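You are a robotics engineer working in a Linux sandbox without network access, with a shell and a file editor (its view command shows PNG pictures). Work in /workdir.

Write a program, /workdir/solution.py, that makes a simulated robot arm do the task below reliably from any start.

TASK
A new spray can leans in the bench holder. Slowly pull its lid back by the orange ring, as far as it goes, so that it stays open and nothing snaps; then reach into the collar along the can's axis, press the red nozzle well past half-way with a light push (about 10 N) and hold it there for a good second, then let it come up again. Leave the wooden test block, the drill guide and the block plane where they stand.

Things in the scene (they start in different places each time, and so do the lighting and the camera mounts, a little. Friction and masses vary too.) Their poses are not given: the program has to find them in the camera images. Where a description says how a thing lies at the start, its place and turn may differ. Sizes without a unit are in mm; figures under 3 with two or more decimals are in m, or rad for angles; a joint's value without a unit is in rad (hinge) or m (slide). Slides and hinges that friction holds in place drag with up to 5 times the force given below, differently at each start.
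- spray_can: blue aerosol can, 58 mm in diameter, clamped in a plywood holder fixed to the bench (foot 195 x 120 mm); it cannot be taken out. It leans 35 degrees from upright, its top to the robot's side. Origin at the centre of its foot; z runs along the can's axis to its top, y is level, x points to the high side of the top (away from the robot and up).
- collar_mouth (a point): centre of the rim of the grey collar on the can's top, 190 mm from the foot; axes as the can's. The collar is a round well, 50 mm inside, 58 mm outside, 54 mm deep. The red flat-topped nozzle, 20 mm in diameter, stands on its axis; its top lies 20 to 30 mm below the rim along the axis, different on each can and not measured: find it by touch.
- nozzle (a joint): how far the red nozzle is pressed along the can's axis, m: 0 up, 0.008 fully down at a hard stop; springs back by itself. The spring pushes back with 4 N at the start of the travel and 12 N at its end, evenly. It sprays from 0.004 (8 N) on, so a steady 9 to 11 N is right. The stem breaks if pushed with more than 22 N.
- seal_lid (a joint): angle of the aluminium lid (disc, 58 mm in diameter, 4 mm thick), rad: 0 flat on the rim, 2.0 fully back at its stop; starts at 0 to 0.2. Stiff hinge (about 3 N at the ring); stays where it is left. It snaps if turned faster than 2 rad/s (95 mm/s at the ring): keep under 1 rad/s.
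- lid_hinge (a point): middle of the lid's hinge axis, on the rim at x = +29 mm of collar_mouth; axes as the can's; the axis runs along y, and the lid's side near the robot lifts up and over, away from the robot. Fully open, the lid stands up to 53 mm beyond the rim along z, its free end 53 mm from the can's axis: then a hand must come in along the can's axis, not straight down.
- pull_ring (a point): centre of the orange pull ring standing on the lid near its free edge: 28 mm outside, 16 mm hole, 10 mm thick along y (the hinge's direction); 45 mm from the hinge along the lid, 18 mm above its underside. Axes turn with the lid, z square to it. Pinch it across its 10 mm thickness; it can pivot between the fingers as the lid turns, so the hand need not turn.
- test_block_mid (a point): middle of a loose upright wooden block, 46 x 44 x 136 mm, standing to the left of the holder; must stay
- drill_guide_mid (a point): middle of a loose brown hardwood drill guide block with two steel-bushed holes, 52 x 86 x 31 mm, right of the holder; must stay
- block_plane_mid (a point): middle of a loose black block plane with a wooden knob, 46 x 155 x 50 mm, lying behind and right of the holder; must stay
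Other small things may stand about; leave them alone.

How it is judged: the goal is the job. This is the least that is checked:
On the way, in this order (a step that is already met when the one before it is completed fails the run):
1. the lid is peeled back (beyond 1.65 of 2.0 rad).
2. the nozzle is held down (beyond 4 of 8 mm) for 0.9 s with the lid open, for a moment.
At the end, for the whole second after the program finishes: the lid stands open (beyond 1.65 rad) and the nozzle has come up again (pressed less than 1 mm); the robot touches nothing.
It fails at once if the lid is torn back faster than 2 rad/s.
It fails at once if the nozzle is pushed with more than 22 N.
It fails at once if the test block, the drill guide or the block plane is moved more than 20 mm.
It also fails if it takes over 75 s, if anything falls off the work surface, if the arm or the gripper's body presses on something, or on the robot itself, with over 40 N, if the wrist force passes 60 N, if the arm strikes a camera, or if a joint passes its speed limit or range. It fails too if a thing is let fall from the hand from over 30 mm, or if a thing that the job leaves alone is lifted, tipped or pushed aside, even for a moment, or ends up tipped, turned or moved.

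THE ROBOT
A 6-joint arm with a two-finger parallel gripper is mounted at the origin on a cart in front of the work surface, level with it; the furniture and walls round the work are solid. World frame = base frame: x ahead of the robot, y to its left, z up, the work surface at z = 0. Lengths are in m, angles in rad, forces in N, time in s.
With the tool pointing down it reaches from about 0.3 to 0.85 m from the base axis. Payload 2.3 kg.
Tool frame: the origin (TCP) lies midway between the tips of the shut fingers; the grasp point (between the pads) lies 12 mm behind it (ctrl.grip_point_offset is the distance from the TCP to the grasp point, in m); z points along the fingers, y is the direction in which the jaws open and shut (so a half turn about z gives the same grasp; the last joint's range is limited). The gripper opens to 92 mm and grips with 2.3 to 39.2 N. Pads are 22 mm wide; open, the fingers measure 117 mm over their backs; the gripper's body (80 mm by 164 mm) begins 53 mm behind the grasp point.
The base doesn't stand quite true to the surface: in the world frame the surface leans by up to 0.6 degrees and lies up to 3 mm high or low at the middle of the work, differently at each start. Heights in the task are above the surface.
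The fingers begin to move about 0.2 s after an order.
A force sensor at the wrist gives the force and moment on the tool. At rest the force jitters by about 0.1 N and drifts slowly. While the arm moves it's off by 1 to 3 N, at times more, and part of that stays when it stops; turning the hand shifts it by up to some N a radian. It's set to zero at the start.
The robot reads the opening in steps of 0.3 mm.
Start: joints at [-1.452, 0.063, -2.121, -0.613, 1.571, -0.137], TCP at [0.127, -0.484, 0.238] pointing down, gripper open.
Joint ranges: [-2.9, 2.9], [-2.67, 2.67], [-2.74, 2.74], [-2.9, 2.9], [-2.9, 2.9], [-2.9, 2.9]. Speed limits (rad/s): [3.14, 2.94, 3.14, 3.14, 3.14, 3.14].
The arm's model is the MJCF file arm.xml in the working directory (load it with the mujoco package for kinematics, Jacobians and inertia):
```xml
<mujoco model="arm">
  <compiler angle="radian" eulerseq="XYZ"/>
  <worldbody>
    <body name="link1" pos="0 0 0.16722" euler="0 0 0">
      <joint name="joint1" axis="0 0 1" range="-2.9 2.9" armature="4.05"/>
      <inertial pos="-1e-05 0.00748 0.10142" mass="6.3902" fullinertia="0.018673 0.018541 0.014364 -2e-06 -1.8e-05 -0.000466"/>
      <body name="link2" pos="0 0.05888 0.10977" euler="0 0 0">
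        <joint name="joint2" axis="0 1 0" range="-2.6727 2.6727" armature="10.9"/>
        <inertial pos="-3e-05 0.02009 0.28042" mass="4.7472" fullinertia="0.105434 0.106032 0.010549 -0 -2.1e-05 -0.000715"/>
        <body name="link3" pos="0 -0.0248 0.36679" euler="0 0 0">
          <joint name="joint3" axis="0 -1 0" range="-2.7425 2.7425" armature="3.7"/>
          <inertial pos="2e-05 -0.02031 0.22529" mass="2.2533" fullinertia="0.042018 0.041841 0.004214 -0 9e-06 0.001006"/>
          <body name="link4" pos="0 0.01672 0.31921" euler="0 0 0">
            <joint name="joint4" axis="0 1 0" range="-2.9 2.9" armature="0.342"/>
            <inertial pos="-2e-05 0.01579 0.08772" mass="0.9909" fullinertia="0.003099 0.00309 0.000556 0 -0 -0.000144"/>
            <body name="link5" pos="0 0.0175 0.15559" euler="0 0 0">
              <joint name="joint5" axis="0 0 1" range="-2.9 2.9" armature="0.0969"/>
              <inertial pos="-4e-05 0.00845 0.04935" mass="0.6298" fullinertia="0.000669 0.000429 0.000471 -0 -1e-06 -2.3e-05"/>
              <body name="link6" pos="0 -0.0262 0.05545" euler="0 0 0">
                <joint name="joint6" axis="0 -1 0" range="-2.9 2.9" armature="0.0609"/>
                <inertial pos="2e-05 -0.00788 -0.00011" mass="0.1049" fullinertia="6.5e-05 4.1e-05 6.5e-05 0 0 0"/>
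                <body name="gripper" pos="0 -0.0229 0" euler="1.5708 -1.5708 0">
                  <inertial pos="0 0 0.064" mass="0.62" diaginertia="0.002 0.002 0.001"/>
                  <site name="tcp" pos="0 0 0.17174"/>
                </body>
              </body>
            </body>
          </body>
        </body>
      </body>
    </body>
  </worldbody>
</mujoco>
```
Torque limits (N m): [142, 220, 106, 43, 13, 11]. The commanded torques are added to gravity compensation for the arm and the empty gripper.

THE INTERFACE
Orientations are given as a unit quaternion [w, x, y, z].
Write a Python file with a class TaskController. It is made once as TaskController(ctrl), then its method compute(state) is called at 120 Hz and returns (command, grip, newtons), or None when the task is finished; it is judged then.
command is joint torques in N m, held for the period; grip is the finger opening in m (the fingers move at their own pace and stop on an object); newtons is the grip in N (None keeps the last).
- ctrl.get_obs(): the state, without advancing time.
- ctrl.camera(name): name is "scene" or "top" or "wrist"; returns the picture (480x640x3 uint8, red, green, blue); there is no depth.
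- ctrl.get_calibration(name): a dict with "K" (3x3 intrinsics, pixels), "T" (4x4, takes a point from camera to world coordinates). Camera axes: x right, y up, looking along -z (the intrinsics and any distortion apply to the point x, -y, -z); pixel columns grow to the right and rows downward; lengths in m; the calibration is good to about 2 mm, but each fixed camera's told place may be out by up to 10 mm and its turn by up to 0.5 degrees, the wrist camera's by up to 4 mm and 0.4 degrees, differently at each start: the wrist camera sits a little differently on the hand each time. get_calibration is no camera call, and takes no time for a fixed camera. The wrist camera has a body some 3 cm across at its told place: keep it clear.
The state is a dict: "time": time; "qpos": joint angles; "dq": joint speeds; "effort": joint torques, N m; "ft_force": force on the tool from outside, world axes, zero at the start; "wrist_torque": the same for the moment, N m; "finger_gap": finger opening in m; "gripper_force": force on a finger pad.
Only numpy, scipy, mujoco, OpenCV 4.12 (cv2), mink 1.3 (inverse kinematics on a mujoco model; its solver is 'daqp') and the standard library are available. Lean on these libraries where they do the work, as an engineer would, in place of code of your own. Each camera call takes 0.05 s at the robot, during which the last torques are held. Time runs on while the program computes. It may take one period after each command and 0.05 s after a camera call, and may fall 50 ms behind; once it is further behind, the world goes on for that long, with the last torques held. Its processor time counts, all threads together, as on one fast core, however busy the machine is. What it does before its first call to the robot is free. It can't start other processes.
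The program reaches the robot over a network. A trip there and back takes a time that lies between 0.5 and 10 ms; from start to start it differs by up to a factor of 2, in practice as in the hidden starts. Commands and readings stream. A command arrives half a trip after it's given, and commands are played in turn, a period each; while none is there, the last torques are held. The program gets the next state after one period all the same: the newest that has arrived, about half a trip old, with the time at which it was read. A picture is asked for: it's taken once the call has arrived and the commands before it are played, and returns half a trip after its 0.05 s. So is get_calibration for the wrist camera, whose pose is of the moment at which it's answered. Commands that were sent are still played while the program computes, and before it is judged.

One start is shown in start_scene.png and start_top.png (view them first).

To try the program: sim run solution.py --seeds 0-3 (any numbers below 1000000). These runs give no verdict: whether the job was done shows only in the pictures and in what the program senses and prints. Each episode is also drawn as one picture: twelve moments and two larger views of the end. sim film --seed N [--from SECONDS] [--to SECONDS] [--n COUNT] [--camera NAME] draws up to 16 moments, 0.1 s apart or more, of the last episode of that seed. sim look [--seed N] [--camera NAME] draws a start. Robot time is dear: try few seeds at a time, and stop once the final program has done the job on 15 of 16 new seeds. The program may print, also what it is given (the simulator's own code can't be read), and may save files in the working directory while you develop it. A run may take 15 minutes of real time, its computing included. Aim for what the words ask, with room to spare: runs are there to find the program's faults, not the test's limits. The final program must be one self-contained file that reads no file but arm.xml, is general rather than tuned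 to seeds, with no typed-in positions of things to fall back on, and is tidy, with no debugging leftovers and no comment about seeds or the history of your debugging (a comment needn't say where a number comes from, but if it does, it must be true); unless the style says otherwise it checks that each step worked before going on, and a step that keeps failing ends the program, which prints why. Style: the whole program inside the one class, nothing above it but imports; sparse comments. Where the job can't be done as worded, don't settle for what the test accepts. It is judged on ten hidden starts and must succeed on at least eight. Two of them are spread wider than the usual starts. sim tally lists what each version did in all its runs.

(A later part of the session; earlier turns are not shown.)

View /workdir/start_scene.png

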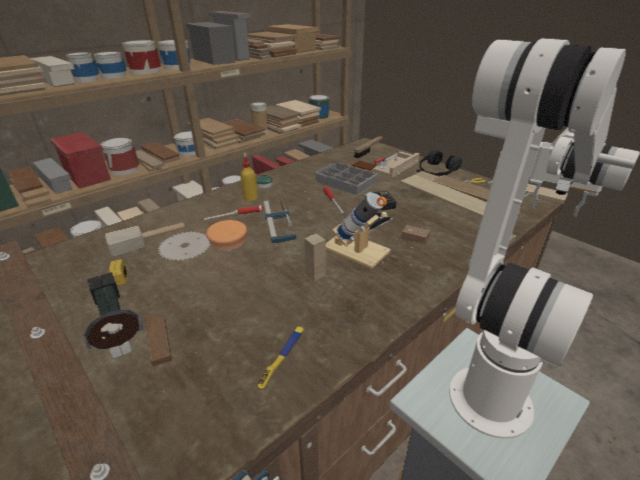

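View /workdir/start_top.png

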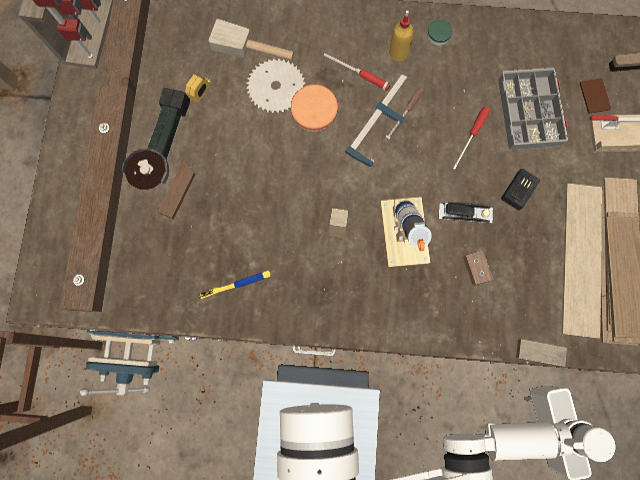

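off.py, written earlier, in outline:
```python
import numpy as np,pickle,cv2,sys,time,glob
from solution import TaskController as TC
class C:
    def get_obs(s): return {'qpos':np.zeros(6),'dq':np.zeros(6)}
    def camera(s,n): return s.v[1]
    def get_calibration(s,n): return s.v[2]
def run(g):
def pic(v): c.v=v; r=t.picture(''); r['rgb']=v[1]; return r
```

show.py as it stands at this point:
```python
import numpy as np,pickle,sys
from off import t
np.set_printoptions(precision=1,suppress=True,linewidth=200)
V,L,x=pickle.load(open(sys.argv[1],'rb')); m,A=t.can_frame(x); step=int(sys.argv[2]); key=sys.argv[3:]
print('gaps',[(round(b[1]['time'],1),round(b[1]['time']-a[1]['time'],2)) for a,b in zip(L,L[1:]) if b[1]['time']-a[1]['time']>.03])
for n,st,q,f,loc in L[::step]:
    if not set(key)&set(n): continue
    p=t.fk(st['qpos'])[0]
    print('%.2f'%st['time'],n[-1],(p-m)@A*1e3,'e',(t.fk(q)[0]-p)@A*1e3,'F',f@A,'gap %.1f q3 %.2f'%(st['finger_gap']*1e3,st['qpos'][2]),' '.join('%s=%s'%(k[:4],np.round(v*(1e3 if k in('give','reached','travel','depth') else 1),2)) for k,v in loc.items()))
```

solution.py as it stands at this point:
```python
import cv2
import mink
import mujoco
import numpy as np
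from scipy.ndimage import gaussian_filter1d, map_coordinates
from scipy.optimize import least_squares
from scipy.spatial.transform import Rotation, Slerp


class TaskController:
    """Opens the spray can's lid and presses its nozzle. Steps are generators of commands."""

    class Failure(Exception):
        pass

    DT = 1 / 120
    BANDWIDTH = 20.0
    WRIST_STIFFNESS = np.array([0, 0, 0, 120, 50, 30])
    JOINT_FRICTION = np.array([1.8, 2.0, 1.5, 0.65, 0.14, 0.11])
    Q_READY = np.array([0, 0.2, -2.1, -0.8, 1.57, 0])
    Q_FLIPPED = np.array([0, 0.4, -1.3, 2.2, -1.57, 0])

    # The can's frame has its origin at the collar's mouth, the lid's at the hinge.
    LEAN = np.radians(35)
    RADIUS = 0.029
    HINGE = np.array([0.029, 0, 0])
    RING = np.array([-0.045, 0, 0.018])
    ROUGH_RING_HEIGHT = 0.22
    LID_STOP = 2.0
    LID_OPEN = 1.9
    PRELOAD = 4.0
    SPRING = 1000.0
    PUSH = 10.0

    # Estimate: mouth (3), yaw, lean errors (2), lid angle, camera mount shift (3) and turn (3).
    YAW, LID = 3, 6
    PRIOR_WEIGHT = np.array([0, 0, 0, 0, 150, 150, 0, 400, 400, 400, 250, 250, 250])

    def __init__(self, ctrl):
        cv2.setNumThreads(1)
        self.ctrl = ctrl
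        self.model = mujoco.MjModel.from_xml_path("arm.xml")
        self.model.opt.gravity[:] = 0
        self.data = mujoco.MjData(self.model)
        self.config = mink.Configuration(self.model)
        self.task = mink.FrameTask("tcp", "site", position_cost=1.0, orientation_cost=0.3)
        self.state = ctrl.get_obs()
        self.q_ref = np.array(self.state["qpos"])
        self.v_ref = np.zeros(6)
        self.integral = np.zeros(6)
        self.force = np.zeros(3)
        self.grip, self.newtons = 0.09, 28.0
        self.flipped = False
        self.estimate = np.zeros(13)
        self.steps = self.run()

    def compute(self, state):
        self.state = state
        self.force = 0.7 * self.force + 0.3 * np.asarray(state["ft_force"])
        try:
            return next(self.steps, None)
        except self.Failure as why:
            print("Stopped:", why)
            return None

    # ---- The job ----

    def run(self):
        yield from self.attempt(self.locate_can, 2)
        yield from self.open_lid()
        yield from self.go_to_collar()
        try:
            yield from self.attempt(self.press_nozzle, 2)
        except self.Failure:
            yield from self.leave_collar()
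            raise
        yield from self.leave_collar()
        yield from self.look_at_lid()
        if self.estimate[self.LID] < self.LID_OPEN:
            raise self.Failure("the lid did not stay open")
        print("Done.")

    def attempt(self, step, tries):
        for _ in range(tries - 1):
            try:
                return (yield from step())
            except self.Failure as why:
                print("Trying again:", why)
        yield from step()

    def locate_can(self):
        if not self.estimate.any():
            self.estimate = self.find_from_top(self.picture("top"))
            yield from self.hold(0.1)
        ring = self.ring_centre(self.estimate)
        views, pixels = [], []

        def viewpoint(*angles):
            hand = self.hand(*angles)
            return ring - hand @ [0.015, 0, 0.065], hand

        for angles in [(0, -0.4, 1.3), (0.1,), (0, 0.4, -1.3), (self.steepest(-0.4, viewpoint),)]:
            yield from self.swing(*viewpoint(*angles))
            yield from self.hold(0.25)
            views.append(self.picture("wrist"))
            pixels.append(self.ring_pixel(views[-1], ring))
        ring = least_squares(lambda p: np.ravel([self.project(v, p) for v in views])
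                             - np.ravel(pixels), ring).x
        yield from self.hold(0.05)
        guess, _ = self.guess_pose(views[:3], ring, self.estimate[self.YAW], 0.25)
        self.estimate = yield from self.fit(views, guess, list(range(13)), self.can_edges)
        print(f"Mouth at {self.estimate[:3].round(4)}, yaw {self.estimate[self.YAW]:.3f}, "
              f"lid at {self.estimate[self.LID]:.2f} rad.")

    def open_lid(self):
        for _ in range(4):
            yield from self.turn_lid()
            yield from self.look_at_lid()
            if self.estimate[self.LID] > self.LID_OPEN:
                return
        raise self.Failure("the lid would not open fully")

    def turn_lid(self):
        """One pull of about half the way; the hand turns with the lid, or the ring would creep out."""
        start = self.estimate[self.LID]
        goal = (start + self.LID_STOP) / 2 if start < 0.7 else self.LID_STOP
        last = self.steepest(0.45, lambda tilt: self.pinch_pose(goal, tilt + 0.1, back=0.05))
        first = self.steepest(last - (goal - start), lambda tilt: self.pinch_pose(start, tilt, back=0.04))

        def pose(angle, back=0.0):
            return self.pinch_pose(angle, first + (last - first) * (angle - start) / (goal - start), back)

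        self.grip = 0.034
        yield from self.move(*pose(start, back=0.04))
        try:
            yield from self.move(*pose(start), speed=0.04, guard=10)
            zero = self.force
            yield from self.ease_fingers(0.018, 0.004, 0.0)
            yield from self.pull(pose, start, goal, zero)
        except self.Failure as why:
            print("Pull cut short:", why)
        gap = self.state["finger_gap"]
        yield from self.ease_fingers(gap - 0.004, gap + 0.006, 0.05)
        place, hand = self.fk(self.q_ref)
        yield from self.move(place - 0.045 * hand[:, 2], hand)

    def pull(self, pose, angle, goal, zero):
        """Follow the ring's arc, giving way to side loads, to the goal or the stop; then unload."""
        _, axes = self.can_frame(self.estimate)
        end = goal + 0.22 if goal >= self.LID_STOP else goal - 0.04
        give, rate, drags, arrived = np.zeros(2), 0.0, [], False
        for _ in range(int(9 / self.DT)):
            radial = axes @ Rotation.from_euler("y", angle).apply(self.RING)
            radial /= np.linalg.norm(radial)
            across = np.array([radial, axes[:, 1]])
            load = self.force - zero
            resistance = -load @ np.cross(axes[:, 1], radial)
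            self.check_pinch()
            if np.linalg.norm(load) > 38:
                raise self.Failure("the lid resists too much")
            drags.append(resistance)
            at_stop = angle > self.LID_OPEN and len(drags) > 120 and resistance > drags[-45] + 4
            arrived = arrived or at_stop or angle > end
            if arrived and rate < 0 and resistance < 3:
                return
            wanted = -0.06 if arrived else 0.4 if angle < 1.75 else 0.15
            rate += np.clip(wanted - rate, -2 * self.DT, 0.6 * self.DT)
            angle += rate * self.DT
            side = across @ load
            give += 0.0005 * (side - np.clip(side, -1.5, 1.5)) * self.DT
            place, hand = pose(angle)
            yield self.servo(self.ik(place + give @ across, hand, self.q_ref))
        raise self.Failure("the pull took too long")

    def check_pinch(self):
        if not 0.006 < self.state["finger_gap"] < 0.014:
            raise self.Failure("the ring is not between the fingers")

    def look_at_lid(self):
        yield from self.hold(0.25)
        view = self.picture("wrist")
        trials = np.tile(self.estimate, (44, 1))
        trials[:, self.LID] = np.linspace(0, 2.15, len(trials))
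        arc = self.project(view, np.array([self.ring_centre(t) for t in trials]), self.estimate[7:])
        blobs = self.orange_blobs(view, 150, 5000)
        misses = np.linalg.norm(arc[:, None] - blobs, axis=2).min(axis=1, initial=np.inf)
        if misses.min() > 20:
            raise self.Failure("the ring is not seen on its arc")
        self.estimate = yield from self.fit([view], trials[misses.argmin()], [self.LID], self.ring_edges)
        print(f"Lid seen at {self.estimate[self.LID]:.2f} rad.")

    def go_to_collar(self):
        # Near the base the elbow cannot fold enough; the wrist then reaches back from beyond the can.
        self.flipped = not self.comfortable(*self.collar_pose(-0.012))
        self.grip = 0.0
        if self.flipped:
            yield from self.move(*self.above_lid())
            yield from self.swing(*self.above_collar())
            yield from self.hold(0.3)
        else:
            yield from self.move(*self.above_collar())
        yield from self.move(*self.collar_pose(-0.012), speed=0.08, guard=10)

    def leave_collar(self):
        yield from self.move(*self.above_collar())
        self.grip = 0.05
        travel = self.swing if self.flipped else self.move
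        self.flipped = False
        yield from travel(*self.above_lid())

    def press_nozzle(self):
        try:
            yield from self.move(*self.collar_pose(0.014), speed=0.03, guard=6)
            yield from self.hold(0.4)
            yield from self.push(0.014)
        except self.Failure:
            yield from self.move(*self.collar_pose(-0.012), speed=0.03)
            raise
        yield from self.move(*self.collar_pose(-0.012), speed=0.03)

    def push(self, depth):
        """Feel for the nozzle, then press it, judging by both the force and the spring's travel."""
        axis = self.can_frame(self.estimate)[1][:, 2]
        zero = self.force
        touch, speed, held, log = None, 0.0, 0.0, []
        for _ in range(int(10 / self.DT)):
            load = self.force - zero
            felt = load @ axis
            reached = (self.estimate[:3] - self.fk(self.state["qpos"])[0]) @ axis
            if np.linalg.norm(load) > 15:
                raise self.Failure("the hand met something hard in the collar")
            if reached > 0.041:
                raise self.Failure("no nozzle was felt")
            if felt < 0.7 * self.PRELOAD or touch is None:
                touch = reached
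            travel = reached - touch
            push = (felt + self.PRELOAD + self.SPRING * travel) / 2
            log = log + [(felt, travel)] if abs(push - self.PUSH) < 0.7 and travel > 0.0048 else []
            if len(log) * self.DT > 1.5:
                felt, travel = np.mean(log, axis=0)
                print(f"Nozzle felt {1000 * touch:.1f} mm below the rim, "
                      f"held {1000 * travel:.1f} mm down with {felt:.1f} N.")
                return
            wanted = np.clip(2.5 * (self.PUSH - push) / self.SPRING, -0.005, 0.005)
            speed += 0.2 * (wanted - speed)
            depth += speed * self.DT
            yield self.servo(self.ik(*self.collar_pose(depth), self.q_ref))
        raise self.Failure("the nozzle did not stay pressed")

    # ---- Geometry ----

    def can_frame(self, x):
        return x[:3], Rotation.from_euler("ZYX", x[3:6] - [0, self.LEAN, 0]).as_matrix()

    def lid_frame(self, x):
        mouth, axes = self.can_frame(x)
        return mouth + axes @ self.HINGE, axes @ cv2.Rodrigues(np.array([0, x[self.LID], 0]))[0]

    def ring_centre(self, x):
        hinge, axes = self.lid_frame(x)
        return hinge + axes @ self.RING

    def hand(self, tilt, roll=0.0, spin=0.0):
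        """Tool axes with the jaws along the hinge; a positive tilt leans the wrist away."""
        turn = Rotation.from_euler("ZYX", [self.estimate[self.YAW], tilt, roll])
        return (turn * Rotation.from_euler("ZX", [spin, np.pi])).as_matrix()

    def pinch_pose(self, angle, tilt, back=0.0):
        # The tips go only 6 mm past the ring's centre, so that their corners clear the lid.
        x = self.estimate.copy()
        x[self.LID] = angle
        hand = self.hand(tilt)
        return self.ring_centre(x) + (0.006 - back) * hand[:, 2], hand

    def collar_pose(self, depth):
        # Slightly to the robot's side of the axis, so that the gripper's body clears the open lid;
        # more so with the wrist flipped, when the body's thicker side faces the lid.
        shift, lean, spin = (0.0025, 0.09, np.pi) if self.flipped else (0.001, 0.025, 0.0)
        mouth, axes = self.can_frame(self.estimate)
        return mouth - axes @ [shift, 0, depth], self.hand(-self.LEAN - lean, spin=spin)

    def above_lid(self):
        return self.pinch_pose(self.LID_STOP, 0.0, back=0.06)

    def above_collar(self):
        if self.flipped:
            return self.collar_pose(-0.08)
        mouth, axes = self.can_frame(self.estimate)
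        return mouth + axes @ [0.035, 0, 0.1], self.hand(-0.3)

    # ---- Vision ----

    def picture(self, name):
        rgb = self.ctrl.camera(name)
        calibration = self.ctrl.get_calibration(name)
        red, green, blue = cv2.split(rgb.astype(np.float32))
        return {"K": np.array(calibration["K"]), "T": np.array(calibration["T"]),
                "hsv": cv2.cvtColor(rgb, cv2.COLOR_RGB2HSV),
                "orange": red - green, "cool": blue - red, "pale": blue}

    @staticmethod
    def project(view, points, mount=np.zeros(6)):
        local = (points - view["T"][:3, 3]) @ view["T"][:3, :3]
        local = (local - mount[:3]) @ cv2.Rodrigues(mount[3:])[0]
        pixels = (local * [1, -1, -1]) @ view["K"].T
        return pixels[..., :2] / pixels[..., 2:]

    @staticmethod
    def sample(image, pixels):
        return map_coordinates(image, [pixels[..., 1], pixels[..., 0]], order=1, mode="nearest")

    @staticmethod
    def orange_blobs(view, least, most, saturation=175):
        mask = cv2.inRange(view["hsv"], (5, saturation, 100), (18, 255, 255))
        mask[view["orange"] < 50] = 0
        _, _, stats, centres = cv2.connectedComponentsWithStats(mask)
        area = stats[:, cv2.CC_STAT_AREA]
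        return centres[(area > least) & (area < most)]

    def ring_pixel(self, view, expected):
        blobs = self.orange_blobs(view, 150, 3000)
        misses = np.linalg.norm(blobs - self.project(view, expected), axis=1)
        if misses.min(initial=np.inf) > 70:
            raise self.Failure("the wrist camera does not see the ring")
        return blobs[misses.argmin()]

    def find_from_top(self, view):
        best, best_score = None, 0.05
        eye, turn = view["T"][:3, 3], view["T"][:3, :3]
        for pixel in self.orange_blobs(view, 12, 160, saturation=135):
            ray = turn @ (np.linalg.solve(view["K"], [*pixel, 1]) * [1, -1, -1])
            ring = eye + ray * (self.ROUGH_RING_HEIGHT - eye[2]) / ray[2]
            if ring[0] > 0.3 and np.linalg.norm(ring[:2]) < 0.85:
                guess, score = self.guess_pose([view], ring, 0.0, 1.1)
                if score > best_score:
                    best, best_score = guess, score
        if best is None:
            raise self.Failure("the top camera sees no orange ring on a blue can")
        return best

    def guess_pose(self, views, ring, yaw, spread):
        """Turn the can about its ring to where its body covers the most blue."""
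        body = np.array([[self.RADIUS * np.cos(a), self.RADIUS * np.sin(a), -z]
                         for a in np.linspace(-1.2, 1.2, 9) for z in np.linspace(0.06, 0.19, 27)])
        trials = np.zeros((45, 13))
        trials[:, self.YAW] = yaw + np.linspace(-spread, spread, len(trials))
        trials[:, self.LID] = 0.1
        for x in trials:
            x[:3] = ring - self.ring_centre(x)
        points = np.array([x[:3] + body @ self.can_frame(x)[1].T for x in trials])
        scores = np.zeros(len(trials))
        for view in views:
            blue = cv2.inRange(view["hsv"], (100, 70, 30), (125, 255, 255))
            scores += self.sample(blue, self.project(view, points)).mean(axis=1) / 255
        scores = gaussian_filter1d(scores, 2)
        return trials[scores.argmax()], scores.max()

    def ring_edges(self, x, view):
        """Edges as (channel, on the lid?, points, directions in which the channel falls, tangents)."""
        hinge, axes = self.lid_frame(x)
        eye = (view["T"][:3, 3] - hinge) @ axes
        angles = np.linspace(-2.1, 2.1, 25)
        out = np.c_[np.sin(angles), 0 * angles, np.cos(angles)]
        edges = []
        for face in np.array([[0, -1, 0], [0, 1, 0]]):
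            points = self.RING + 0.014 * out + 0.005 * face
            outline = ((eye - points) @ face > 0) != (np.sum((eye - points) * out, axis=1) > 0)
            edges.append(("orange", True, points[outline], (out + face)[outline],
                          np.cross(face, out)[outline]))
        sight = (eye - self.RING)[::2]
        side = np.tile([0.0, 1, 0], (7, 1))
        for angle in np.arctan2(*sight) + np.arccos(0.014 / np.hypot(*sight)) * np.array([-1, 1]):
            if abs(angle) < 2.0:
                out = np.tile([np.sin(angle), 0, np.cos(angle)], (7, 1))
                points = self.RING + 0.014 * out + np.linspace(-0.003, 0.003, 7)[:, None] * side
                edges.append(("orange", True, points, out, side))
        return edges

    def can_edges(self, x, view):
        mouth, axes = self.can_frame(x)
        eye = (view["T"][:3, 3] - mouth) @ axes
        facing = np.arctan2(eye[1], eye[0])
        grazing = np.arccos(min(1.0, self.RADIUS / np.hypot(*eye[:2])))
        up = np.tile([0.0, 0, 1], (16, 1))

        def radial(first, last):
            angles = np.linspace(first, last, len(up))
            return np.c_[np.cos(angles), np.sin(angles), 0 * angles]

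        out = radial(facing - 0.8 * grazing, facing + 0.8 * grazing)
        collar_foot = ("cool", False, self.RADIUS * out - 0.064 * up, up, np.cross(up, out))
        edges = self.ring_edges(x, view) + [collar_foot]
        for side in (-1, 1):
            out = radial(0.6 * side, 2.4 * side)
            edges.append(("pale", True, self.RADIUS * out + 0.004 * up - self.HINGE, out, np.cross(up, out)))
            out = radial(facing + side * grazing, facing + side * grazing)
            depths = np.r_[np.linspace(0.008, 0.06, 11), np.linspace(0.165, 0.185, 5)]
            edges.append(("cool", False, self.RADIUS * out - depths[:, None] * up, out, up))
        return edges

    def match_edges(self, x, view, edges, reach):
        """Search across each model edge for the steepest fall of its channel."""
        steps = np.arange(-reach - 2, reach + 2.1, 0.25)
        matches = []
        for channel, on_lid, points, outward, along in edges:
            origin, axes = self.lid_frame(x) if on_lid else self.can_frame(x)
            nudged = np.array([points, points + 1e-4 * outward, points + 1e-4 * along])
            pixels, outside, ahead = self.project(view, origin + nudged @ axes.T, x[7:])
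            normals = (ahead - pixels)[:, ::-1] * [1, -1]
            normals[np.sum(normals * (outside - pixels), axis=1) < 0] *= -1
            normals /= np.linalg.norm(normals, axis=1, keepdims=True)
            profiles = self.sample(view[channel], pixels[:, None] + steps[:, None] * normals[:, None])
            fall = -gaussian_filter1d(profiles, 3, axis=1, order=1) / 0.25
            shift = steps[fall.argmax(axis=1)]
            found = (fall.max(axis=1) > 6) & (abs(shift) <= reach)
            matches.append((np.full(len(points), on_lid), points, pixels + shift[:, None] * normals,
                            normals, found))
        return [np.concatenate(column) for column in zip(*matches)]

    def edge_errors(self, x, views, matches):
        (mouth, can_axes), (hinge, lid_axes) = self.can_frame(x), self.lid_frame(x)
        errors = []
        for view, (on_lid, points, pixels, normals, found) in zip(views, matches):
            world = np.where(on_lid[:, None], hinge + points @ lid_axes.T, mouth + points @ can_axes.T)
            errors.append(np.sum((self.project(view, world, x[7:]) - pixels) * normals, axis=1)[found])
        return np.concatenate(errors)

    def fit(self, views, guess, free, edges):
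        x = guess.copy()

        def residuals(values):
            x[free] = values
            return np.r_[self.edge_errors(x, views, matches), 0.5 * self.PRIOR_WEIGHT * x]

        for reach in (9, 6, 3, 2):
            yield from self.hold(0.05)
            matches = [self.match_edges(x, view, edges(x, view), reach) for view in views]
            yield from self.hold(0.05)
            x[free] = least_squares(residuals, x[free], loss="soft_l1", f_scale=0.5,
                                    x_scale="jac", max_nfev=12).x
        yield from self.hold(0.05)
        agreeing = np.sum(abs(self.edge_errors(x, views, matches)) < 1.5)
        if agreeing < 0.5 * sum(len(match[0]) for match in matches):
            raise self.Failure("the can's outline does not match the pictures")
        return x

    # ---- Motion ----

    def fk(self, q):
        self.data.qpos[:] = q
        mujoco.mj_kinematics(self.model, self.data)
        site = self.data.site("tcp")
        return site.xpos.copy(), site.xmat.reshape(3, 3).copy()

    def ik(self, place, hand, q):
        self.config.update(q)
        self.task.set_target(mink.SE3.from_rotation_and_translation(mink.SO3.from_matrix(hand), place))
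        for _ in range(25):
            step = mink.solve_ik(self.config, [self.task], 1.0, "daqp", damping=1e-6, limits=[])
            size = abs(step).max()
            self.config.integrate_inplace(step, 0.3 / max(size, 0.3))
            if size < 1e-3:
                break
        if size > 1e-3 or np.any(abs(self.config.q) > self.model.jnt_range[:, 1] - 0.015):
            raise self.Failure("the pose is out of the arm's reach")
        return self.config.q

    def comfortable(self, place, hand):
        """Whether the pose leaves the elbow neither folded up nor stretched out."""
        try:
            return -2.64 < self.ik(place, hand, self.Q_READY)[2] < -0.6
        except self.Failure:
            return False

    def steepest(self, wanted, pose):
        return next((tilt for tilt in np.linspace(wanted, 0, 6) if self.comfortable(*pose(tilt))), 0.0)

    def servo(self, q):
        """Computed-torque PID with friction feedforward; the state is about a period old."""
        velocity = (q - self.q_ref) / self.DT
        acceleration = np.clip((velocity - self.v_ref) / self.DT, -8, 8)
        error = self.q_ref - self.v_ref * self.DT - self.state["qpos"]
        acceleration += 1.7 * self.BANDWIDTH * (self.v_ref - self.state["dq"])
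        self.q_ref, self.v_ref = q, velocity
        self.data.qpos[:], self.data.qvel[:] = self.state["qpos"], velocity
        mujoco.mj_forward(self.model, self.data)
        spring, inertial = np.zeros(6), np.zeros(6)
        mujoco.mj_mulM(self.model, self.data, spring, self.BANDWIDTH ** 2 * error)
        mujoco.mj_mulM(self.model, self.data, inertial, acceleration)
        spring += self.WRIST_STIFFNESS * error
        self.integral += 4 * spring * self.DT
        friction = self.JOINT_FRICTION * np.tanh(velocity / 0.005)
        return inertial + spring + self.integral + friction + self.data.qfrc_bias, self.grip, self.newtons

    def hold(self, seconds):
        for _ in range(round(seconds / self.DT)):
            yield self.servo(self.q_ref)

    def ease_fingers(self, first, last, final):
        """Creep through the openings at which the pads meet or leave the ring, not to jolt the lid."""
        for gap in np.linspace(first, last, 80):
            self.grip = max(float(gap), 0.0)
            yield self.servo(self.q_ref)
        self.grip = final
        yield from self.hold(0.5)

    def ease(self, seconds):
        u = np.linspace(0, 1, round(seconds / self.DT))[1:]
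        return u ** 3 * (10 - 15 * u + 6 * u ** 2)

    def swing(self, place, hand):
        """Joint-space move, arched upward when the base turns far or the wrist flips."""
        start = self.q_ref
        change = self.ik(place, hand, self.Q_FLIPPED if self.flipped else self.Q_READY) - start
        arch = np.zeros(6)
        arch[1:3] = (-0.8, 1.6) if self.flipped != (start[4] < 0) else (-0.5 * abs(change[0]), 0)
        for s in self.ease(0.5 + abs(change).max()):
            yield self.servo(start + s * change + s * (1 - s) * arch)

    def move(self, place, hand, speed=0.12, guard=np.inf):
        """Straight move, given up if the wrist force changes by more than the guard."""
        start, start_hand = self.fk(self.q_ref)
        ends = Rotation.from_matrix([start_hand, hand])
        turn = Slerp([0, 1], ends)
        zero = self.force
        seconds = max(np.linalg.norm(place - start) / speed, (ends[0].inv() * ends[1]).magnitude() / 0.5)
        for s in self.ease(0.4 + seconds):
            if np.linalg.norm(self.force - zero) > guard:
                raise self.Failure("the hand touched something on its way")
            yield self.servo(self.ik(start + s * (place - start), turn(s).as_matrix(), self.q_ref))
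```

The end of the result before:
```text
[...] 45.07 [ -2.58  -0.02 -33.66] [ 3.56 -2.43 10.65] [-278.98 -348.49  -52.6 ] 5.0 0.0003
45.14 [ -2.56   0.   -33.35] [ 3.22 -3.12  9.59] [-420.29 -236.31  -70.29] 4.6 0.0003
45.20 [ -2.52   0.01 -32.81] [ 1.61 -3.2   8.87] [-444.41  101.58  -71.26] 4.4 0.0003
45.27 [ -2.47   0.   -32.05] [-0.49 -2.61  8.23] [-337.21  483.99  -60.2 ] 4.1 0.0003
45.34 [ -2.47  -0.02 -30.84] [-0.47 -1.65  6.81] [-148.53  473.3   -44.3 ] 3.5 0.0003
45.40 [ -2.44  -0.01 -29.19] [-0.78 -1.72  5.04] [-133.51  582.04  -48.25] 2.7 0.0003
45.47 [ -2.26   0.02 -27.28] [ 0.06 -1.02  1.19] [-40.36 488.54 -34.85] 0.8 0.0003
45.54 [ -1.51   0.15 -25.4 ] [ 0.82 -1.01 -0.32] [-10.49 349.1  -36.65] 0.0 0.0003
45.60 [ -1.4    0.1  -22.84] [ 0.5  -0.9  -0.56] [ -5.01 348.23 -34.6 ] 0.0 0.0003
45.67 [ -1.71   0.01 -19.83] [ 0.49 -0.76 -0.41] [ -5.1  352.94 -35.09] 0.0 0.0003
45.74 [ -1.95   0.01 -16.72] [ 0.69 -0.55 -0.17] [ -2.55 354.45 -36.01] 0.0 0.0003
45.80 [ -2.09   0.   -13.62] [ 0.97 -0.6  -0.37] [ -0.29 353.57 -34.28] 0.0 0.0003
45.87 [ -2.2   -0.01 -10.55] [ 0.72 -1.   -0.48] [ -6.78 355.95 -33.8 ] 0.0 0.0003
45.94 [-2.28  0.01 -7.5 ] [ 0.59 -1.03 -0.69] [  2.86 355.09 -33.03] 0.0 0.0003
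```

```bash
cd /workdir; (cat solution.py wrap.txt | sed 's/PUSH = 10.0/PUSH = 11.5/'; cat <<'E'
    def press_nozzle(s):
        for g in (.005,.007,.009,.012):
            s.grip=g
            yield from s.move(*s.collar_pose(0.022),speed=.03,guard=6); yield from s.hold(.4)
            A=s.can_frame(s.estimate)[1]; z=s.force; d=.022; i=0
            while d<.0375 and np.linalg.norm(s.force-z)<14:
                d+=.005/120; i+=1; yield s.servo(s.ik(*s.collar_pose(d),s.q_ref))
                if i%24==0 and d>.026: print(g,round(s.state['finger_gap'],4),round((s.estimate[:3]-s.fk(s.state['qpos'])[0])@A[:,2]*1e3,2),((s.force-z)@A).round(1),round(s.state['gripper_force'],1))
            print('END',round((s.estimate[:3]-s.fk(s.state['qpos'])[0])@A[:,2]*1e3,2),((s.force-z)@A).round(1),round(s.state['gripper_force'],1))
            yield from s.move(*s.collar_pose(d-.0008)); s.picture('wrist')
            yield from s.move(*s.collar_pose(0.022),speed=.03)
        yield from s.move(*s.collar_pose(-0.012),speed=.03)
E
) > exp.py; sim run exp.py --seeds 0
```

```text
seed 0: ran (58.27 s, 0.14 s of it while the program computed)
  peaks (forces smoothed over 0.04 s; joint_speed as a share of its limit): {'wrist_N': 15.77, 'joint_speed': 0.52}
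  printed:
    Mouth at [ 0.5787 -0.1664  0.207 ], yaw -0.601, lid at 0.11 rad.
    Lid seen at 1.08 rad.
    Lid seen at 2.01 rad.
    0.005 0.005 26.98 [-0.2 -0.1  0.1] 0.0
    0.005 0.005 27.94 [ 0.  -0.2  0.4] 0.0
    0.005 0.005 28.68 [-2.  -1.3  4.2] 2.1
    0.005 0.005 29.75 [-2.7 -0.9  5. ] 2.6
    0.005 0.005 30.8 [-3.  -1.   6.2] 3.1
    0.005 0.005 31.8 [-3.4 -1.3  7.2] 3.6
    0.005 0.005 32.81 [-3.6 -1.1  8.1] 4.1
    0.005 0.005 33.8 [-3.9 -1.4  9. ] 4.6
    END 34.09 [-6.1 -2.2 13. ] 7.2
    0.007 0.007 26.92 [ 0.  -0.1  0.1] 0.0
    0.007 0.007 27.93 [ 0.2 -0.   0.2] 0.0
    0.007 0.007 28.71 [-2.  -0.9  4.1] 1.9
    0.007 0.007 29.73 [-2.3 -0.5  5.2] 2.5
    0.007 0.007 30.8 [-2.7 -1.1  6.3] 3.0
    0.007 0.007 31.8 [-2.9 -1.2  7. ] 3.2
    0.007 0.007 32.81 [-3.5 -1.5  7.9] 3.7
    0.007 0.007 33.81 [-3.8 -1.8  8.9] 4.2
    END 34.22 [-5.8 -2.7 12.8] 6.5
    0.009 0.009 26.94 [-0.  -0.   0.1] 0.0
    0.009 0.009 27.94 [ 0.3 -0.1 -0.1] 0.0
    0.009 0.009 28.75 [-1.7 -0.7  3.4] 1.8
    0.009 0.009 29.69 [-2.1 -1.1  4.5] 2.2
    0.009 0.009 30.78 [-2.6 -1.   5.7] 2.7
    0.009 0.009 31.79 [-2.6 -1.4  6.8] 3.1
    0.009 0.009 32.81 [-3.1 -1.7  7.6] 3.6
    0.009 0.009 33.79 [-3.2 -1.9  8.7] 4.1
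    END 34.45 [-5.5 -2.6 12.8] 6.6
    0.012 0.0121 26.94 [ 0.2 -0.1  0.3] 0.0
    0.012 0.0121 27.95 [-0.1  0.1  0.1] 0.0
    0.012 0.0121 28.95 [ 0.1 -0.1  0.2] 0.1
    0.012 0.0121 29.66 [-1.8 -0.6  4.3] 1.9
    0.012 0.0121 30.74 [-2.3 -1.   5.4] 2.4
    0.012 0.0121 31.75 [-2.6 -1.3  6.3] 2.8
    0.012 0.0121 32.78 [-2.9 -1.5  7.4] 3.2
    0.012 0.0121 33.78 [-3.2 -1.9  8.5] 3.7
    0.012 0.0121 34.78 [-3.2 -2.2  9.7] 4.5
    END 34.92 [-5.3 -2.9 12.9] 6.4
    Lid seen at 2.01 rad.
    Done.
    d/r_578_-166.pkl [0.5787, -0.1664, 0.207, -0.6013, -0.0001, 0.0101, 2.0062, -0.0014, 0.0031, 0.0006, -0.0021, -0.0043, -0.0031]
seed 0 drawn, picture: /workdir/pics/film_17_0.png
1 run
```

```bash
cd /workdir; python3 -c "
import pickle,cv2,numpy as np
A=pickle.load(open('d/r_578_-166.pkl','rb'))[0]; B=pickle.load(open('d/r_448_-18.pkl','rb'))[0]; C=pickle.load(open('d/r_512_177.pkl','rb'))[0]
I=[cv2.resize(v[1][215:335,235:355],None,fx=5,fy=5,interpolation=cv2.INTER_CUBIC) for v in (A[7],A[10],B[7],C[7])]
cv2.imwrite('d/x.png',np.vstack([np.hstack(I[:2]),np.hstack(I[2:])])[:,:,::-1])"
```

View /workdir/d/x.png

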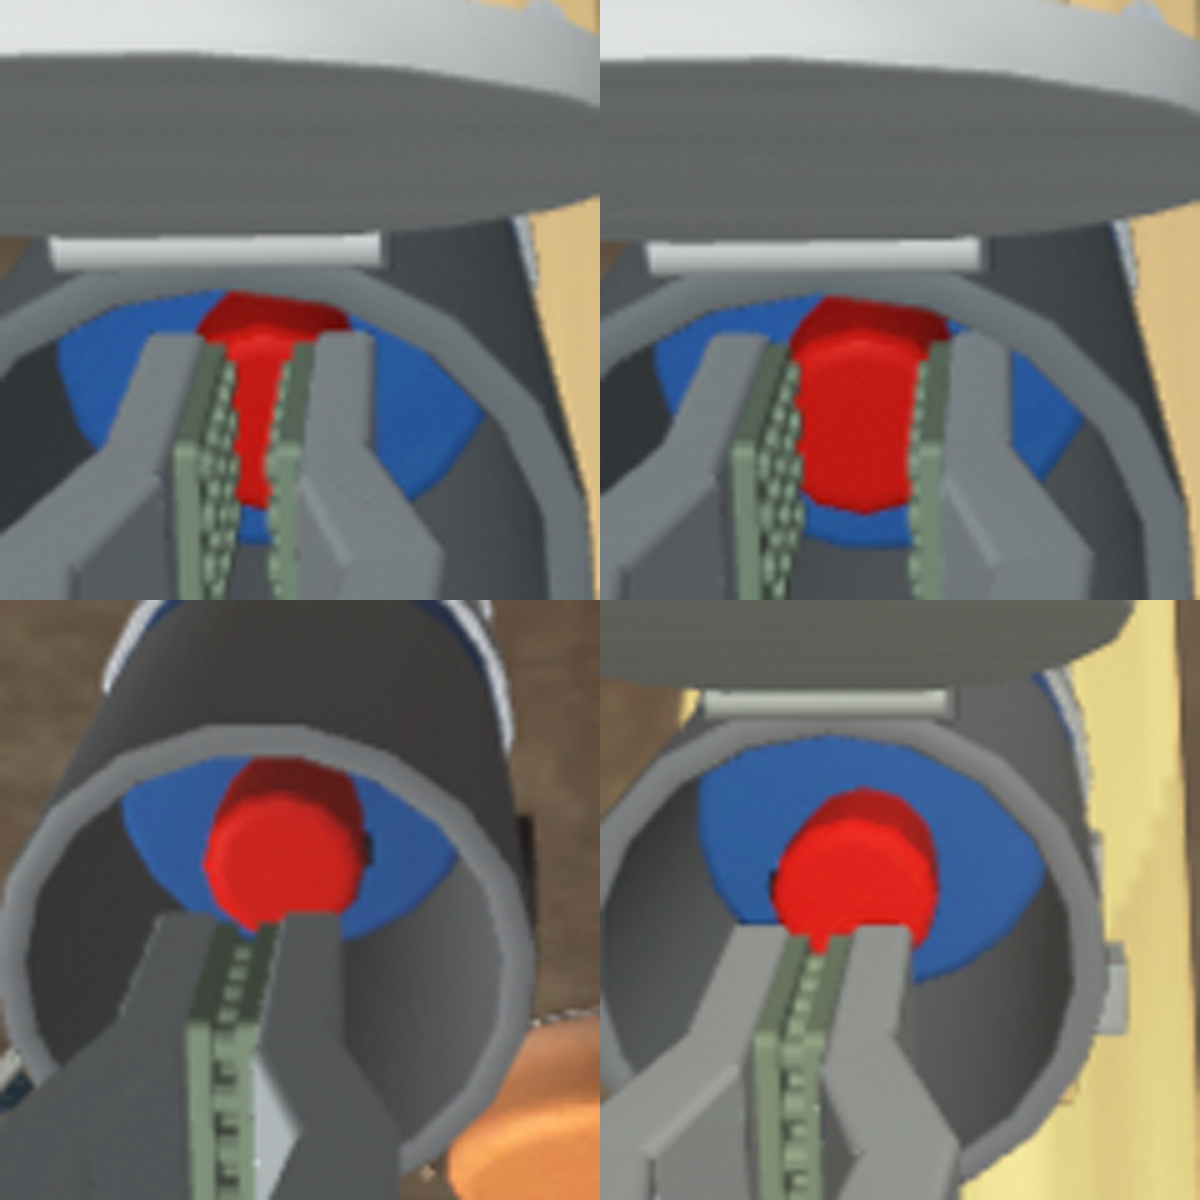

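```bash
cd /workdir; python3 - <<'E'
s=open('solution.py').read()
def rep(a,b):
    global s
    assert s.count(a)==1,a
    s=s.replace(a,b)
rep("    PUSH = 10.0\n","    PUSH = 10.0\n    NOZZLE_BOTTOM = 0.0328  # A deep-set nozzle bottoms out just past this depth, short of its 8 mm.\n")
rep("np.linalg.norm(load) > 15","np.linalg.norm(load) > 17")
a=s.index("            push = (felt +"); b=s.index("            speed += 0.2")
s=s[:a]+'''            push = max(felt, (felt + self.PRELOAD + self.SPRING * travel) / 2)
            down = travel > 0.0048 or (reached > self.NOZZLE_BOTTOM and travel > 0.0036)
            held = held + [(felt, travel)] if down and abs(push - self.PUSH) < 1.1 else []
            if len(held) * self.DT > 1.6:
                felt, travel = np.mean(held, axis=0)
                print(f"Nozzle felt {1000 * touch:.1f} mm below the rim, held {1000 * travel:.1f} mm down "
                      f"with {felt:.1f} N" + ("." if travel > 0.0048 else "; it bottoms out there."))
                return
            limit = 0.005 if reached < 0.031 else 0.002
            wanted = np.clip(2.5 * (self.PUSH - push) / self.SPRING, -limit, limit)
'''+s[b:]
rep("touch, speed, held, log = None, 0.0, 0.0, []","touch, speed, held = None, 0.0, []")
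rep("range(int(10 / self.DT))","range(int(11 / self.DT))")
open('solution.py','w').write(s)
E
cat > reach4.py <<'E'
import numpy as np, collections
from off import t
rng=np.random.default_rng(0); bad=collections.defaultdict(list)
for k in range(1200):
    e=[rng.uniform(.40,.70),rng.uniform(-.28,.28),.207,rng.uniform(-.75,.75)]; t.estimate[:4]=e; t.estimate[6]=.1; t.flipped=False
    ring=t.ring_centre(t.estimate)
    def vp(*a):
        h=t.hand(*a); return ring-h@[.015,0,.065],h
    P={'v%d'%i:vp(*a) for i,a in enumerate([(0,-.4,1.3),(.1,),(0,.4,-1.3),(t.steepest(-.4,vp),)])}
    for s,g in [(.1,1.05),(1.05,2)]:
        l=t.steepest(.45,lambda x:t.pinch_pose(g,x+.1,.05)); f=t.steepest(l-(g-s),lambda x:t.pinch_pose(s,x,.04)); o=.1*(g==2)
        P.update({'a%g'%s:t.pinch_pose(s,f,.04),'g%g'%s:t.pinch_pose(s,f),'e%g'%s:t.pinch_pose(g+o,l+o,.045)})
    P['al']=t.above_lid(); P={k:(*v,t.Q_READY) for k,v in P.items()}
    t.flipped=not t.comfortable(*t.collar_pose(-.012)); q=t.Q_FLIPPED if t.flipped else t.Q_READY
    P['ac']=(*t.above_collar(),q); P['c']=(*t.collar_pose(.035),q)
    for n,p in P.items():
        try:
            q=t.ik(*p)
            if abs(q[3])>2.58: bad['q4'+n].append(np.round(e,2).tolist())
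        except t.Failure: bad[n].append(np.round(e,2).tolist())
for n,b in bad.items(): print(n,len(b),b[:6])
E
python3 reach4.py 2>&1 | tail; cat solution.py wrap.txt > dev.py; sim run dev.py --seeds 22,7,26
```

```text
q4ac 19 [[0.41, 0.12, 0.21, -0.73], [0.43, -0.1, 0.21, 0.64], [0.45, -0.02, 0.21, 0.74], [0.43, -0.14, 0.21, 0.46], [0.41, 0.09, 0.21, -0.73], [0.45, 0.01, 0.21, 0.69]]
seed 22: ran (53.44 s, 0.35 s of it while the program computed)
  peaks (forces smoothed over 0.04 s; joint_speed as a share of its limit): {'wrist_N': 19.34, 'joint_speed': 0.53}
  printed:
    Mouth at [ 0.4525 -0.0919  0.2043], yaw 0.102, lid at 0.04 rad.
    Lid seen at 1.03 rad.
    Lid seen at 1.99 rad.
    Nozzle felt 23.5 mm below the rim, held 6.0 mm down with 9.6 N.
    Lid seen at 1.98 rad.
    Done.
    d/r_452_-91.pkl [0.4525, -0.0919, 0.2043, 0.1017, 0.0011, 0.001, 1.9801, 0.0001, 0.002, 0.0029, -0.0046, 0.0012, -0.0017]
seed 7: ran (47.71 s, 0.12 s of it while the program computed)
  peaks (forces smoothed over 0.04 s; joint_speed as a share of its limit): {'wrist_N': 19.91, 'joint_speed': 0.48}
  printed:
    Mouth at [0.6155 0.0212 0.207 ], yaw -0.503, lid at 0.17 rad.
    Lid seen at 1.09 rad.
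    Lid seen at 2.01 rad.
    Nozzle felt 29.3 mm below the rim, held 4.3 mm down with 10.0 N; it bottoms out there.
    Lid seen at 1.99 rad.
    Done.
    d/r_615_21.pkl [0.6155, 0.0212, 0.207, -0.5028, -0.0035, 0.0173, 1.9899, 0.002, 0.0007, 0.0003, 0.0011, 0.0023, -0.0032]
seed 26: ran (50.68 s, 0.17 s of it while the program computed)
  peaks (forces smoothed over 0.04 s; joint_speed as a share of its limit): {'wrist_N': 12.81, 'joint_speed': 0.47}
  printed:
    Mouth at [0.6176 0.006  0.2027], yaw 0.436, lid at 0.17 rad.
    Lid seen at 0.88 rad.
    Lid seen at 1.96 rad.
    Nozzle felt 24.9 mm below the rim, held 5.8 mm down with 9.7 N.
    Lid seen at 1.96 rad.
    Done.
    d/r_617_5.pkl [0.6176, 0.006, 0.2027, 0.4359, 0.0004, -0.0041, 1.9601, 0.0005, 0.0039, 0.0005, -0.0004, -0.0033, 0.003]
seed 7 drawn, picture: /workdir/pics/film_20_7.png
seed 22 drawn, picture: /workdir/pics/film_20_22.png
seed 26 drawn, picture: /workdir/pics/film_20_26.png
3 run
```

```bash
cd /workdir; python3 show.py d/r_617_5.pkl 30 pull ease_fingers | cut -c1-170
```

```text
gaps [(0.1, 0.07), (2.6, 0.07), (4.6, 0.08), (6.5, 0.08), (8.5, 0.08), (21.1, 0.07), (34.1, 0.08), (37.9, 0.07), (48.8, 0.08)]
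11.32 ease_fingers [-13.2   0.1  19.6] e [ 0.1 -0.1  0. ] F [ 0.2  0.1 -0.1] gap 33.8 q3 -2.20 
11.57 ease_fingers [-13.2   0.   19.6] e [0.2 0.  0. ] F [ 0.2  0.  -0. ] gap 20.8 q3 -2.20 
11.82 ease_fingers [-13.2  -0.   19.6] e [0.1 0.  0. ] F [ 0.3  0.1 -0.1] gap 10.7 q3 -2.20 
12.07 hold [-13.2   0.   19.6] e [ 0.1 -0.   0. ] F [-0.8  1.2  1.5] gap 9.7 q3 -2.20 
12.32 hold [-13.2   0.   19.6] e [ 0.1 -0.   0. ] F [-1.7  1.4  2.1] gap 9.7 q3 -2.20 
12.57 pull [-13.1   0.   19.9] e [0.  0.  0.3] F [-3.   1.1  0.9] gap 9.7 q3 -2.19 angl=0.19 resi=0.79 side=[3.3 1. ] give=[0.2 0. ]
12.82 pull [-12.1   0.1  21.9] e [ 0.1 -0.   0.3] F [-1.5  0.4 -2.7] gap 9.7 q3 -2.17 angl=0.23 resi=3.07 side=[-0.   0.3] give=[0.2 0. ]
13.07 pull [-10.2   0.1  25.3] e [ 0.2 -0.   0.4] F [-0.9 -0.4 -4. ] gap 9.7 q3 -2.11 angl=0.32 resi=3.73 side=[-1.6 -0.5] give=[0.2 0. ]
13.32 pull [-7.5  0.1 29.1] e [ 0.3 -0.   0.3] F [-1.7  0.  -4. ] gap 9.7 q3 -2.04 angl=0.42 resi=4.08 side=[-1.4 -0.1] give=[0.2 0. ]
13.57 pull [-4.5  0.  32.6] e [0.4 0.  0.2] F [-1.7  0.7 -2.4] gap 9.7 q3 -1.95 angl=0.52 resi=2.94 side=[-0.6  0.6] give=[0.2 0. ]
13.82 pull [-1.1  0.  35.8] e [0.5 0.  0.1] F [-3.  -0.2 -3.4] gap 9.7 q3 -1.85 angl=0.62 resi=4.46 side=[-1.  -0.3] give=[0.2 0. ]
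14.07 pull [ 2.6 -0.  38.6] e [0.5 0.  0.1] F [-4.4  1.1 -0.5] gap 9.7 q3 -1.74 angl=0.72 resi=4.24 side=[1.8 1. ] give=[0.2 0. ]
14.32 pull [ 6.6 -0.  41.1] e [0.5 0.1 0.1] F [-4.6  1.3  0.3] gap 9.7 q3 -1.62 angl=0.82 resi=4.36 side=[2.2 1.2] give=[0.2 0. ]
14.57 pull [10.8 -0.  43.2] e [0.5 0.1 0.1] F [-5.6  0.9  0.6] gap 9.7 q3 -1.49 angl=0.92 resi=5.41 side=[2.3 0.7] give=[0.3 0. ]
14.82 pull [15.2 -0.  44.8] e [0.5 0.  0. ] F [-6.1  0.3  0.4] gap 9.7 q3 -1.35 angl=1.02 resi=6.14 side=[1.6 0.2] give=[0.3 0. ]
15.07 pull [18.5  0.  45.7] e [ 0.3  0.  -0.1] F [-6.1 -0.5 -1.3] gap 9.7 q3 -1.23 angl=1.09 resi=6.46 side=[-0.5 -0.6] give=[0.4 0. ]
15.32 pull [18.3  0.  45.6] e [-0.1  0.  -0.1] F [-4.8 -0.8 -1.6] gap 9.7 q3 -1.25 angl=1.08 resi=5.13 side=[-0.9 -0.9] give=[0.4 0. ]
15.57 pull [17.6 -0.  45.4] e [-0.1  0.  -0.1] F [-4.4 -0.4 -0.7] gap 9.7 q3 -1.27 angl=1.06 resi=4.71 side=[ 0.1 -0.6] give=[0.4 0. ]
15.82 pull [16.9  0.  45.2] e [-0.1  0.  -0.1] F [-4.5 -0.5 -0.5] gap 9.7 q3 -1.30 angl=1.05 resi=4.77 side=[ 0.4 -0.7] give=[0.4 0. ]
16.07 pull [16.2  0.  45. ] e [-0.1  0.  -0.1] F [-4.4 -0.1 -0.4] gap 9.7 q3 -1.32 angl=1.03 resi=4.58 side=[ 0.5 -0.2] give=[0.4 0. ]
16.32 pull [15.6 -0.  44.8] e [-0.1  0.  -0.1] F [-3.9 -0.2  0.5] gap 9.7 q3 -1.34 angl=1.02 resi=3.95 side=[ 1.4 -0.3] give=[0.4 0. ]
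16.57 pull [14.9  0.  44.6] e [-0.1  0.  -0.1] F [-4.2  0.1  0.3] gap 9.7 q3 -1.36 angl=1.0 resi=4.22 side=[ 1.3 -0. ] give=[0.4 0. ]
16.82 pull [14.2 -0.  44.4] e [-0.1  0.  -0. ] F [-4.3  0.1  0.5] gap 9.7 q3 -1.39 angl=0.99 resi=4.28 side=[1.5 0. ] give=[0.4 0. ]
17.07 pull [13.6  0.  44.2] e [-0.1  0.  -0. ] F [-3.4 -0.4  0.3] gap 9.7 q3 -1.41 angl=0.97 resi=3.42 side=[ 1.2 -0.5] give=[0.4 0. ]
17.32 pull [12.9  0.  43.9] e [-0.1  0.  -0. ] F [-3.8 -0.4  0.1] gap 9.7 q3 -1.43 angl=0.96 resi=3.91 side=[ 1.2 -0.6] give=[0.4 0. ]
17.57 pull [12.2  0.  43.7] e [-0.1  0.  -0. ] F [-3.7 -0.2 -0.1] gap 9.7 q3 -1.45 angl=0.94 resi=3.86 side=[ 1.  -0.3] give=[0.4 0. ]
17.82 pull [11.6  0.  43.4] e [-0.1  0.  -0. ] F [-3.6 -0.3 -0.2] gap 9.7 q3 -1.47 angl=0.93 resi=3.74 side=[ 0.9 -0.4] give=[0.4 0. ]
18.07 pull [10.9  0.  43.2] e [-0.1  0.  -0. ] F [-3.3 -0.3 -0.5] gap 9.7 q3 -1.49 angl=0.91 resi=3.44 side=[ 0.7 -0.5] give=[0.4 0. ]
18.32 pull [10.3  0.  42.9] e [-0.1  0.  -0. ] F [-3.5 -0.8 -0.7] gap 9.7 q3 -1.51 angl=0.9 resi=3.73 side=[ 0.5 -0.9] give=[0.4 0. ]
18.57 pull [ 9.7  0.  42.6] e [-0.1  0.  -0. ] F [-3.4 -0.7 -1.1] gap 9.7 q3 -1.53 angl=0.88 resi=3.74 side=[ 0.2 -0.8] give=[0.4 0. ]
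18.82 ease_fingers [ 9.1 -0.  42.3] e [-0.  0.  0.] F [-3.8 -0.2  0.6] gap 9.7 q3 -1.55 
19.07 ease_fingers [ 9.1 -0.  42.3] e [-0.  0.  0.] F [-5.2  0.4  2.5] gap 9.7 q3 -1.55 
19.32 ease_fingers [ 9.4  0.2 42.3] e [-0.3 -0.1  0.1] F [-1.9  0.1  0.7] gap 10.1 q3 -1.55 
19.57 hold [ 9.5  0.5 42.1] e [-0.5 -0.5  0.2] F [-0.2  0.2  0. ] gap 13.7 q3 -1.55 
19.82 hold [ 9.5  0.4 42.2] e [-0.4 -0.4  0.1] F [-0.2  0.  -0.2] gap 30.8 q3 -1.55 
25.39 ease_fingers [15.   0.1 40.2] e [ 0. -0.  0.] F [0.1 0.3 0.1] gap 33.8 q3 -2.25 
25.64 ease_fingers [15.   0.1 40.2] e [ 0. -0.  0.] F [0.2 0.2 0.1] gap 17.8 q3 -2.25 
25.89 ease_fingers [15.1  0.1 40.2] e [-0. -0. -0.] F [0.8 0.2 0.7] gap 10.1 q3 -2.25 
26.14 hold [15.1  0.  40.2] e [-0. -0. -0.] F [ 1.6 -0.1  0.8] gap 9.7 q3 -2.25 
26.39 hold [15.1  0.  40.2] e [-0. -0. -0.] F [ 1.7 -0.1  0.7] gap 9.7 q3 -2.25 
26.64 pull [15.6  0.  40.4] e [0.1 0.  0. ] F [-2.3  1.1  0.7] gap 9.7 q3 -2.25 angl=0.89 resi=2.09 side=[1.3 0.7] give=[0. 0.]
26.89 pull [17.6 -0.  41. ] e [0.2 0.  0.1] F [-2.5  1.4  1.2] gap 9.7 q3 -2.24 angl=0.95 resi=2.23 side=[1.7 1. ] give=[0. 0.]
27.14 pull [21.2 -0.  41.9] e [0.3 0.1 0.1] F [-3.2  1.8  1.3] gap 9.7 q3 -2.20 angl=1.04 resi=3.07 side=[1.8 1.4] give=[0. 0.]
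27.39 pull [25.4 -0.  42.5] e [0.4 0.  0.1] F [-2.5  1.4  1.8] gap 9.7 q3 -2.14 angl=1.14 resi=2.49 side=[1.9 1. ] give=[0.1 0. ]
27.64 pull [29.6 -0.  42.6] e [0.4 0.1 0. ] F [-2.4  1.3  1.9] gap 9.7 q3 -2.07 angl=1.24 resi=2.56 side=[1.7 0.9] give=[0.1 0. ]
27.89 pull [33.9 -0.  42.4] e [ 0.5  0.1 -0. ] F [-2.7  1.4  1.8] gap 9.7 q3 -1.98 angl=1.34 resi=3.01 side=[1.4 1. ] give=[0.1 0. ]
28.14 pull [38.  -0.  41.7] e [ 0.5  0.  -0.1] F [-2.5  0.4 -0.2] gap 9.7 q3 -1.89 angl=1.44 resi=2.52 side=[-0.9 -0. ] give=[0.1 0. ]
28.39 pull [42.1 -0.  40.6] e [ 0.5  0.  -0.1] F [-3.5  1.9  2.1] gap 9.7 q3 -1.78 angl=1.54 resi=4.09 side=[0.7 1.5] give=[0.1 0. ]
28.64 pull [46.1 -0.  39. ] e [ 0.5  0.1 -0.2] F [-3.9  1.5  2.6] gap 9.7 q3 -1.67 angl=1.64 resi=4.71 side=[0.5 1.1] give=[0.1 0. ]
28.89 pull [49.9 -0.  37.1] e [ 0.5  0.1 -0.2] F [-4.2  1.5  3.3] gap 9.7 q3 -1.54 angl=1.74 resi=5.43 side=[0.6 1.1] give=[0.1 0. ]
29.14 pull [52.2 -0.  35.7] e [ 0.4  0.  -0.2] F [-4.6  0.8  2.4] gap 9.7 q3 -1.46 angl=1.8 resi=5.21 side=[-0.8  0.4] give=[0.1 0. ]
29.39 pull [53.6 -0.  34.8] e [ 0.3  0.  -0.1] F [-5.5  1.3  3.7] gap 9.7 q3 -1.41 angl=1.84 resi=6.72 side=[-0.4  0.9] give=[0.1 0. ]
29.64 pull [54.9 -0.  33.8] e [ 0.3  0.  -0.1] F [-5.6  1.2  4. ] gap 9.7 q3 -1.35 angl=1.87 resi=6.9 side=[-0.5  0.8] give=[0.1 0. ]
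29.89 pull [56.1 -0.  32.8] e [ 0.3  0.  -0.1] F [-6.1  1.   4.4] gap 9.7 q3 -1.30 angl=1.91 resi=7.54 side=[-0.8  0.6] give=[0.1 0. ]
30.14 pull [57.3 -0.  31.8] e [ 0.3  0.  -0.1] F [-6.6  1.2  5. ] gap 9.7 q3 -1.24 angl=1.95 resi=8.26 side=[-1.1  0.8] give=[0.1 0. ]
30.39 pull [58.5 -0.  30.7] e [ 0.3  0.  -0.1] F [-6.9  1.2  4.7] gap 9.7 q3 -1.18 angl=1.99 resi=8.23 side=[-1.7  0.8] give=[0.1 0. ]
30.64 pull [59.3 -0.  29.9] e [ 0.5  0.1 -0.3] F [-8.8  1.9  9.6] gap 9.7 q3 -1.12 angl=2.02 resi=13.02 side=[-0.1  1.5] give=[0.1 0. ]
30.89 pull [59.3 -0.  29.9] e [ 0.1  0.  -0. ] F [-7.9  1.   6.1] gap 9.7 q3 -1.13 angl=2.01 resi=9.91 side=[-1.7  0.6] give=[0.1 0. ]
31.14 pull [59.2  0.  29.9] e [-0.3  0.   0.3] F [-5.9 -0.2  2.2] gap 9.7 q3 -1.16 angl=1.99 resi=5.66 side=[-2.8 -0.6] give=[-0.  0.]
31.39 pull [58.8  0.  30.4] e [-0.5 -0.   0.1] F [-4.9 -0.2  1.1] gap 9.7 q3 -1.19 angl=1.98 resi=4.31 side=[-2.8 -0.6] give=[-0.2  0. ]
31.64 pull [58.3  0.  30.9] e [-0.5  0.   0. ] F [-3.8 -0.3  1.3] gap 9.7 q3 -1.21 angl=1.96 resi=3.69 side=[-1.9 -0.7] give=[-0.3  0. ]
31.89 ease_fingers [57.8 -0.  31.2] e [-0.4  0.   0. ] F [-2.4  0.1  4.1] gap 9.7 q3 -1.23 
32.14 ease_fingers [57.8 -0.  31.3] e [-0.4  0.  -0. ] F [-3.8  1.2  6.7] gap 9.7 q3 -1.23 
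32.39 ease_fingers [57.9  0.1 31.2] e [-0.6 -0.1  0.1] F [-0.6  0.   1.9] gap 10.1 q3 -1.23 
32.64 hold [58.   0.5 31. ] e [-0.6 -0.5  0.2] F [-0.3  0.2  0.2] gap 13.7 q3 -1.23 
32.89 hold [58.   0.3 31.1] e [-0.6 -0.3  0.2] F [-0.2  0.1  0.1] gap 30.8 q3 -1.23
```

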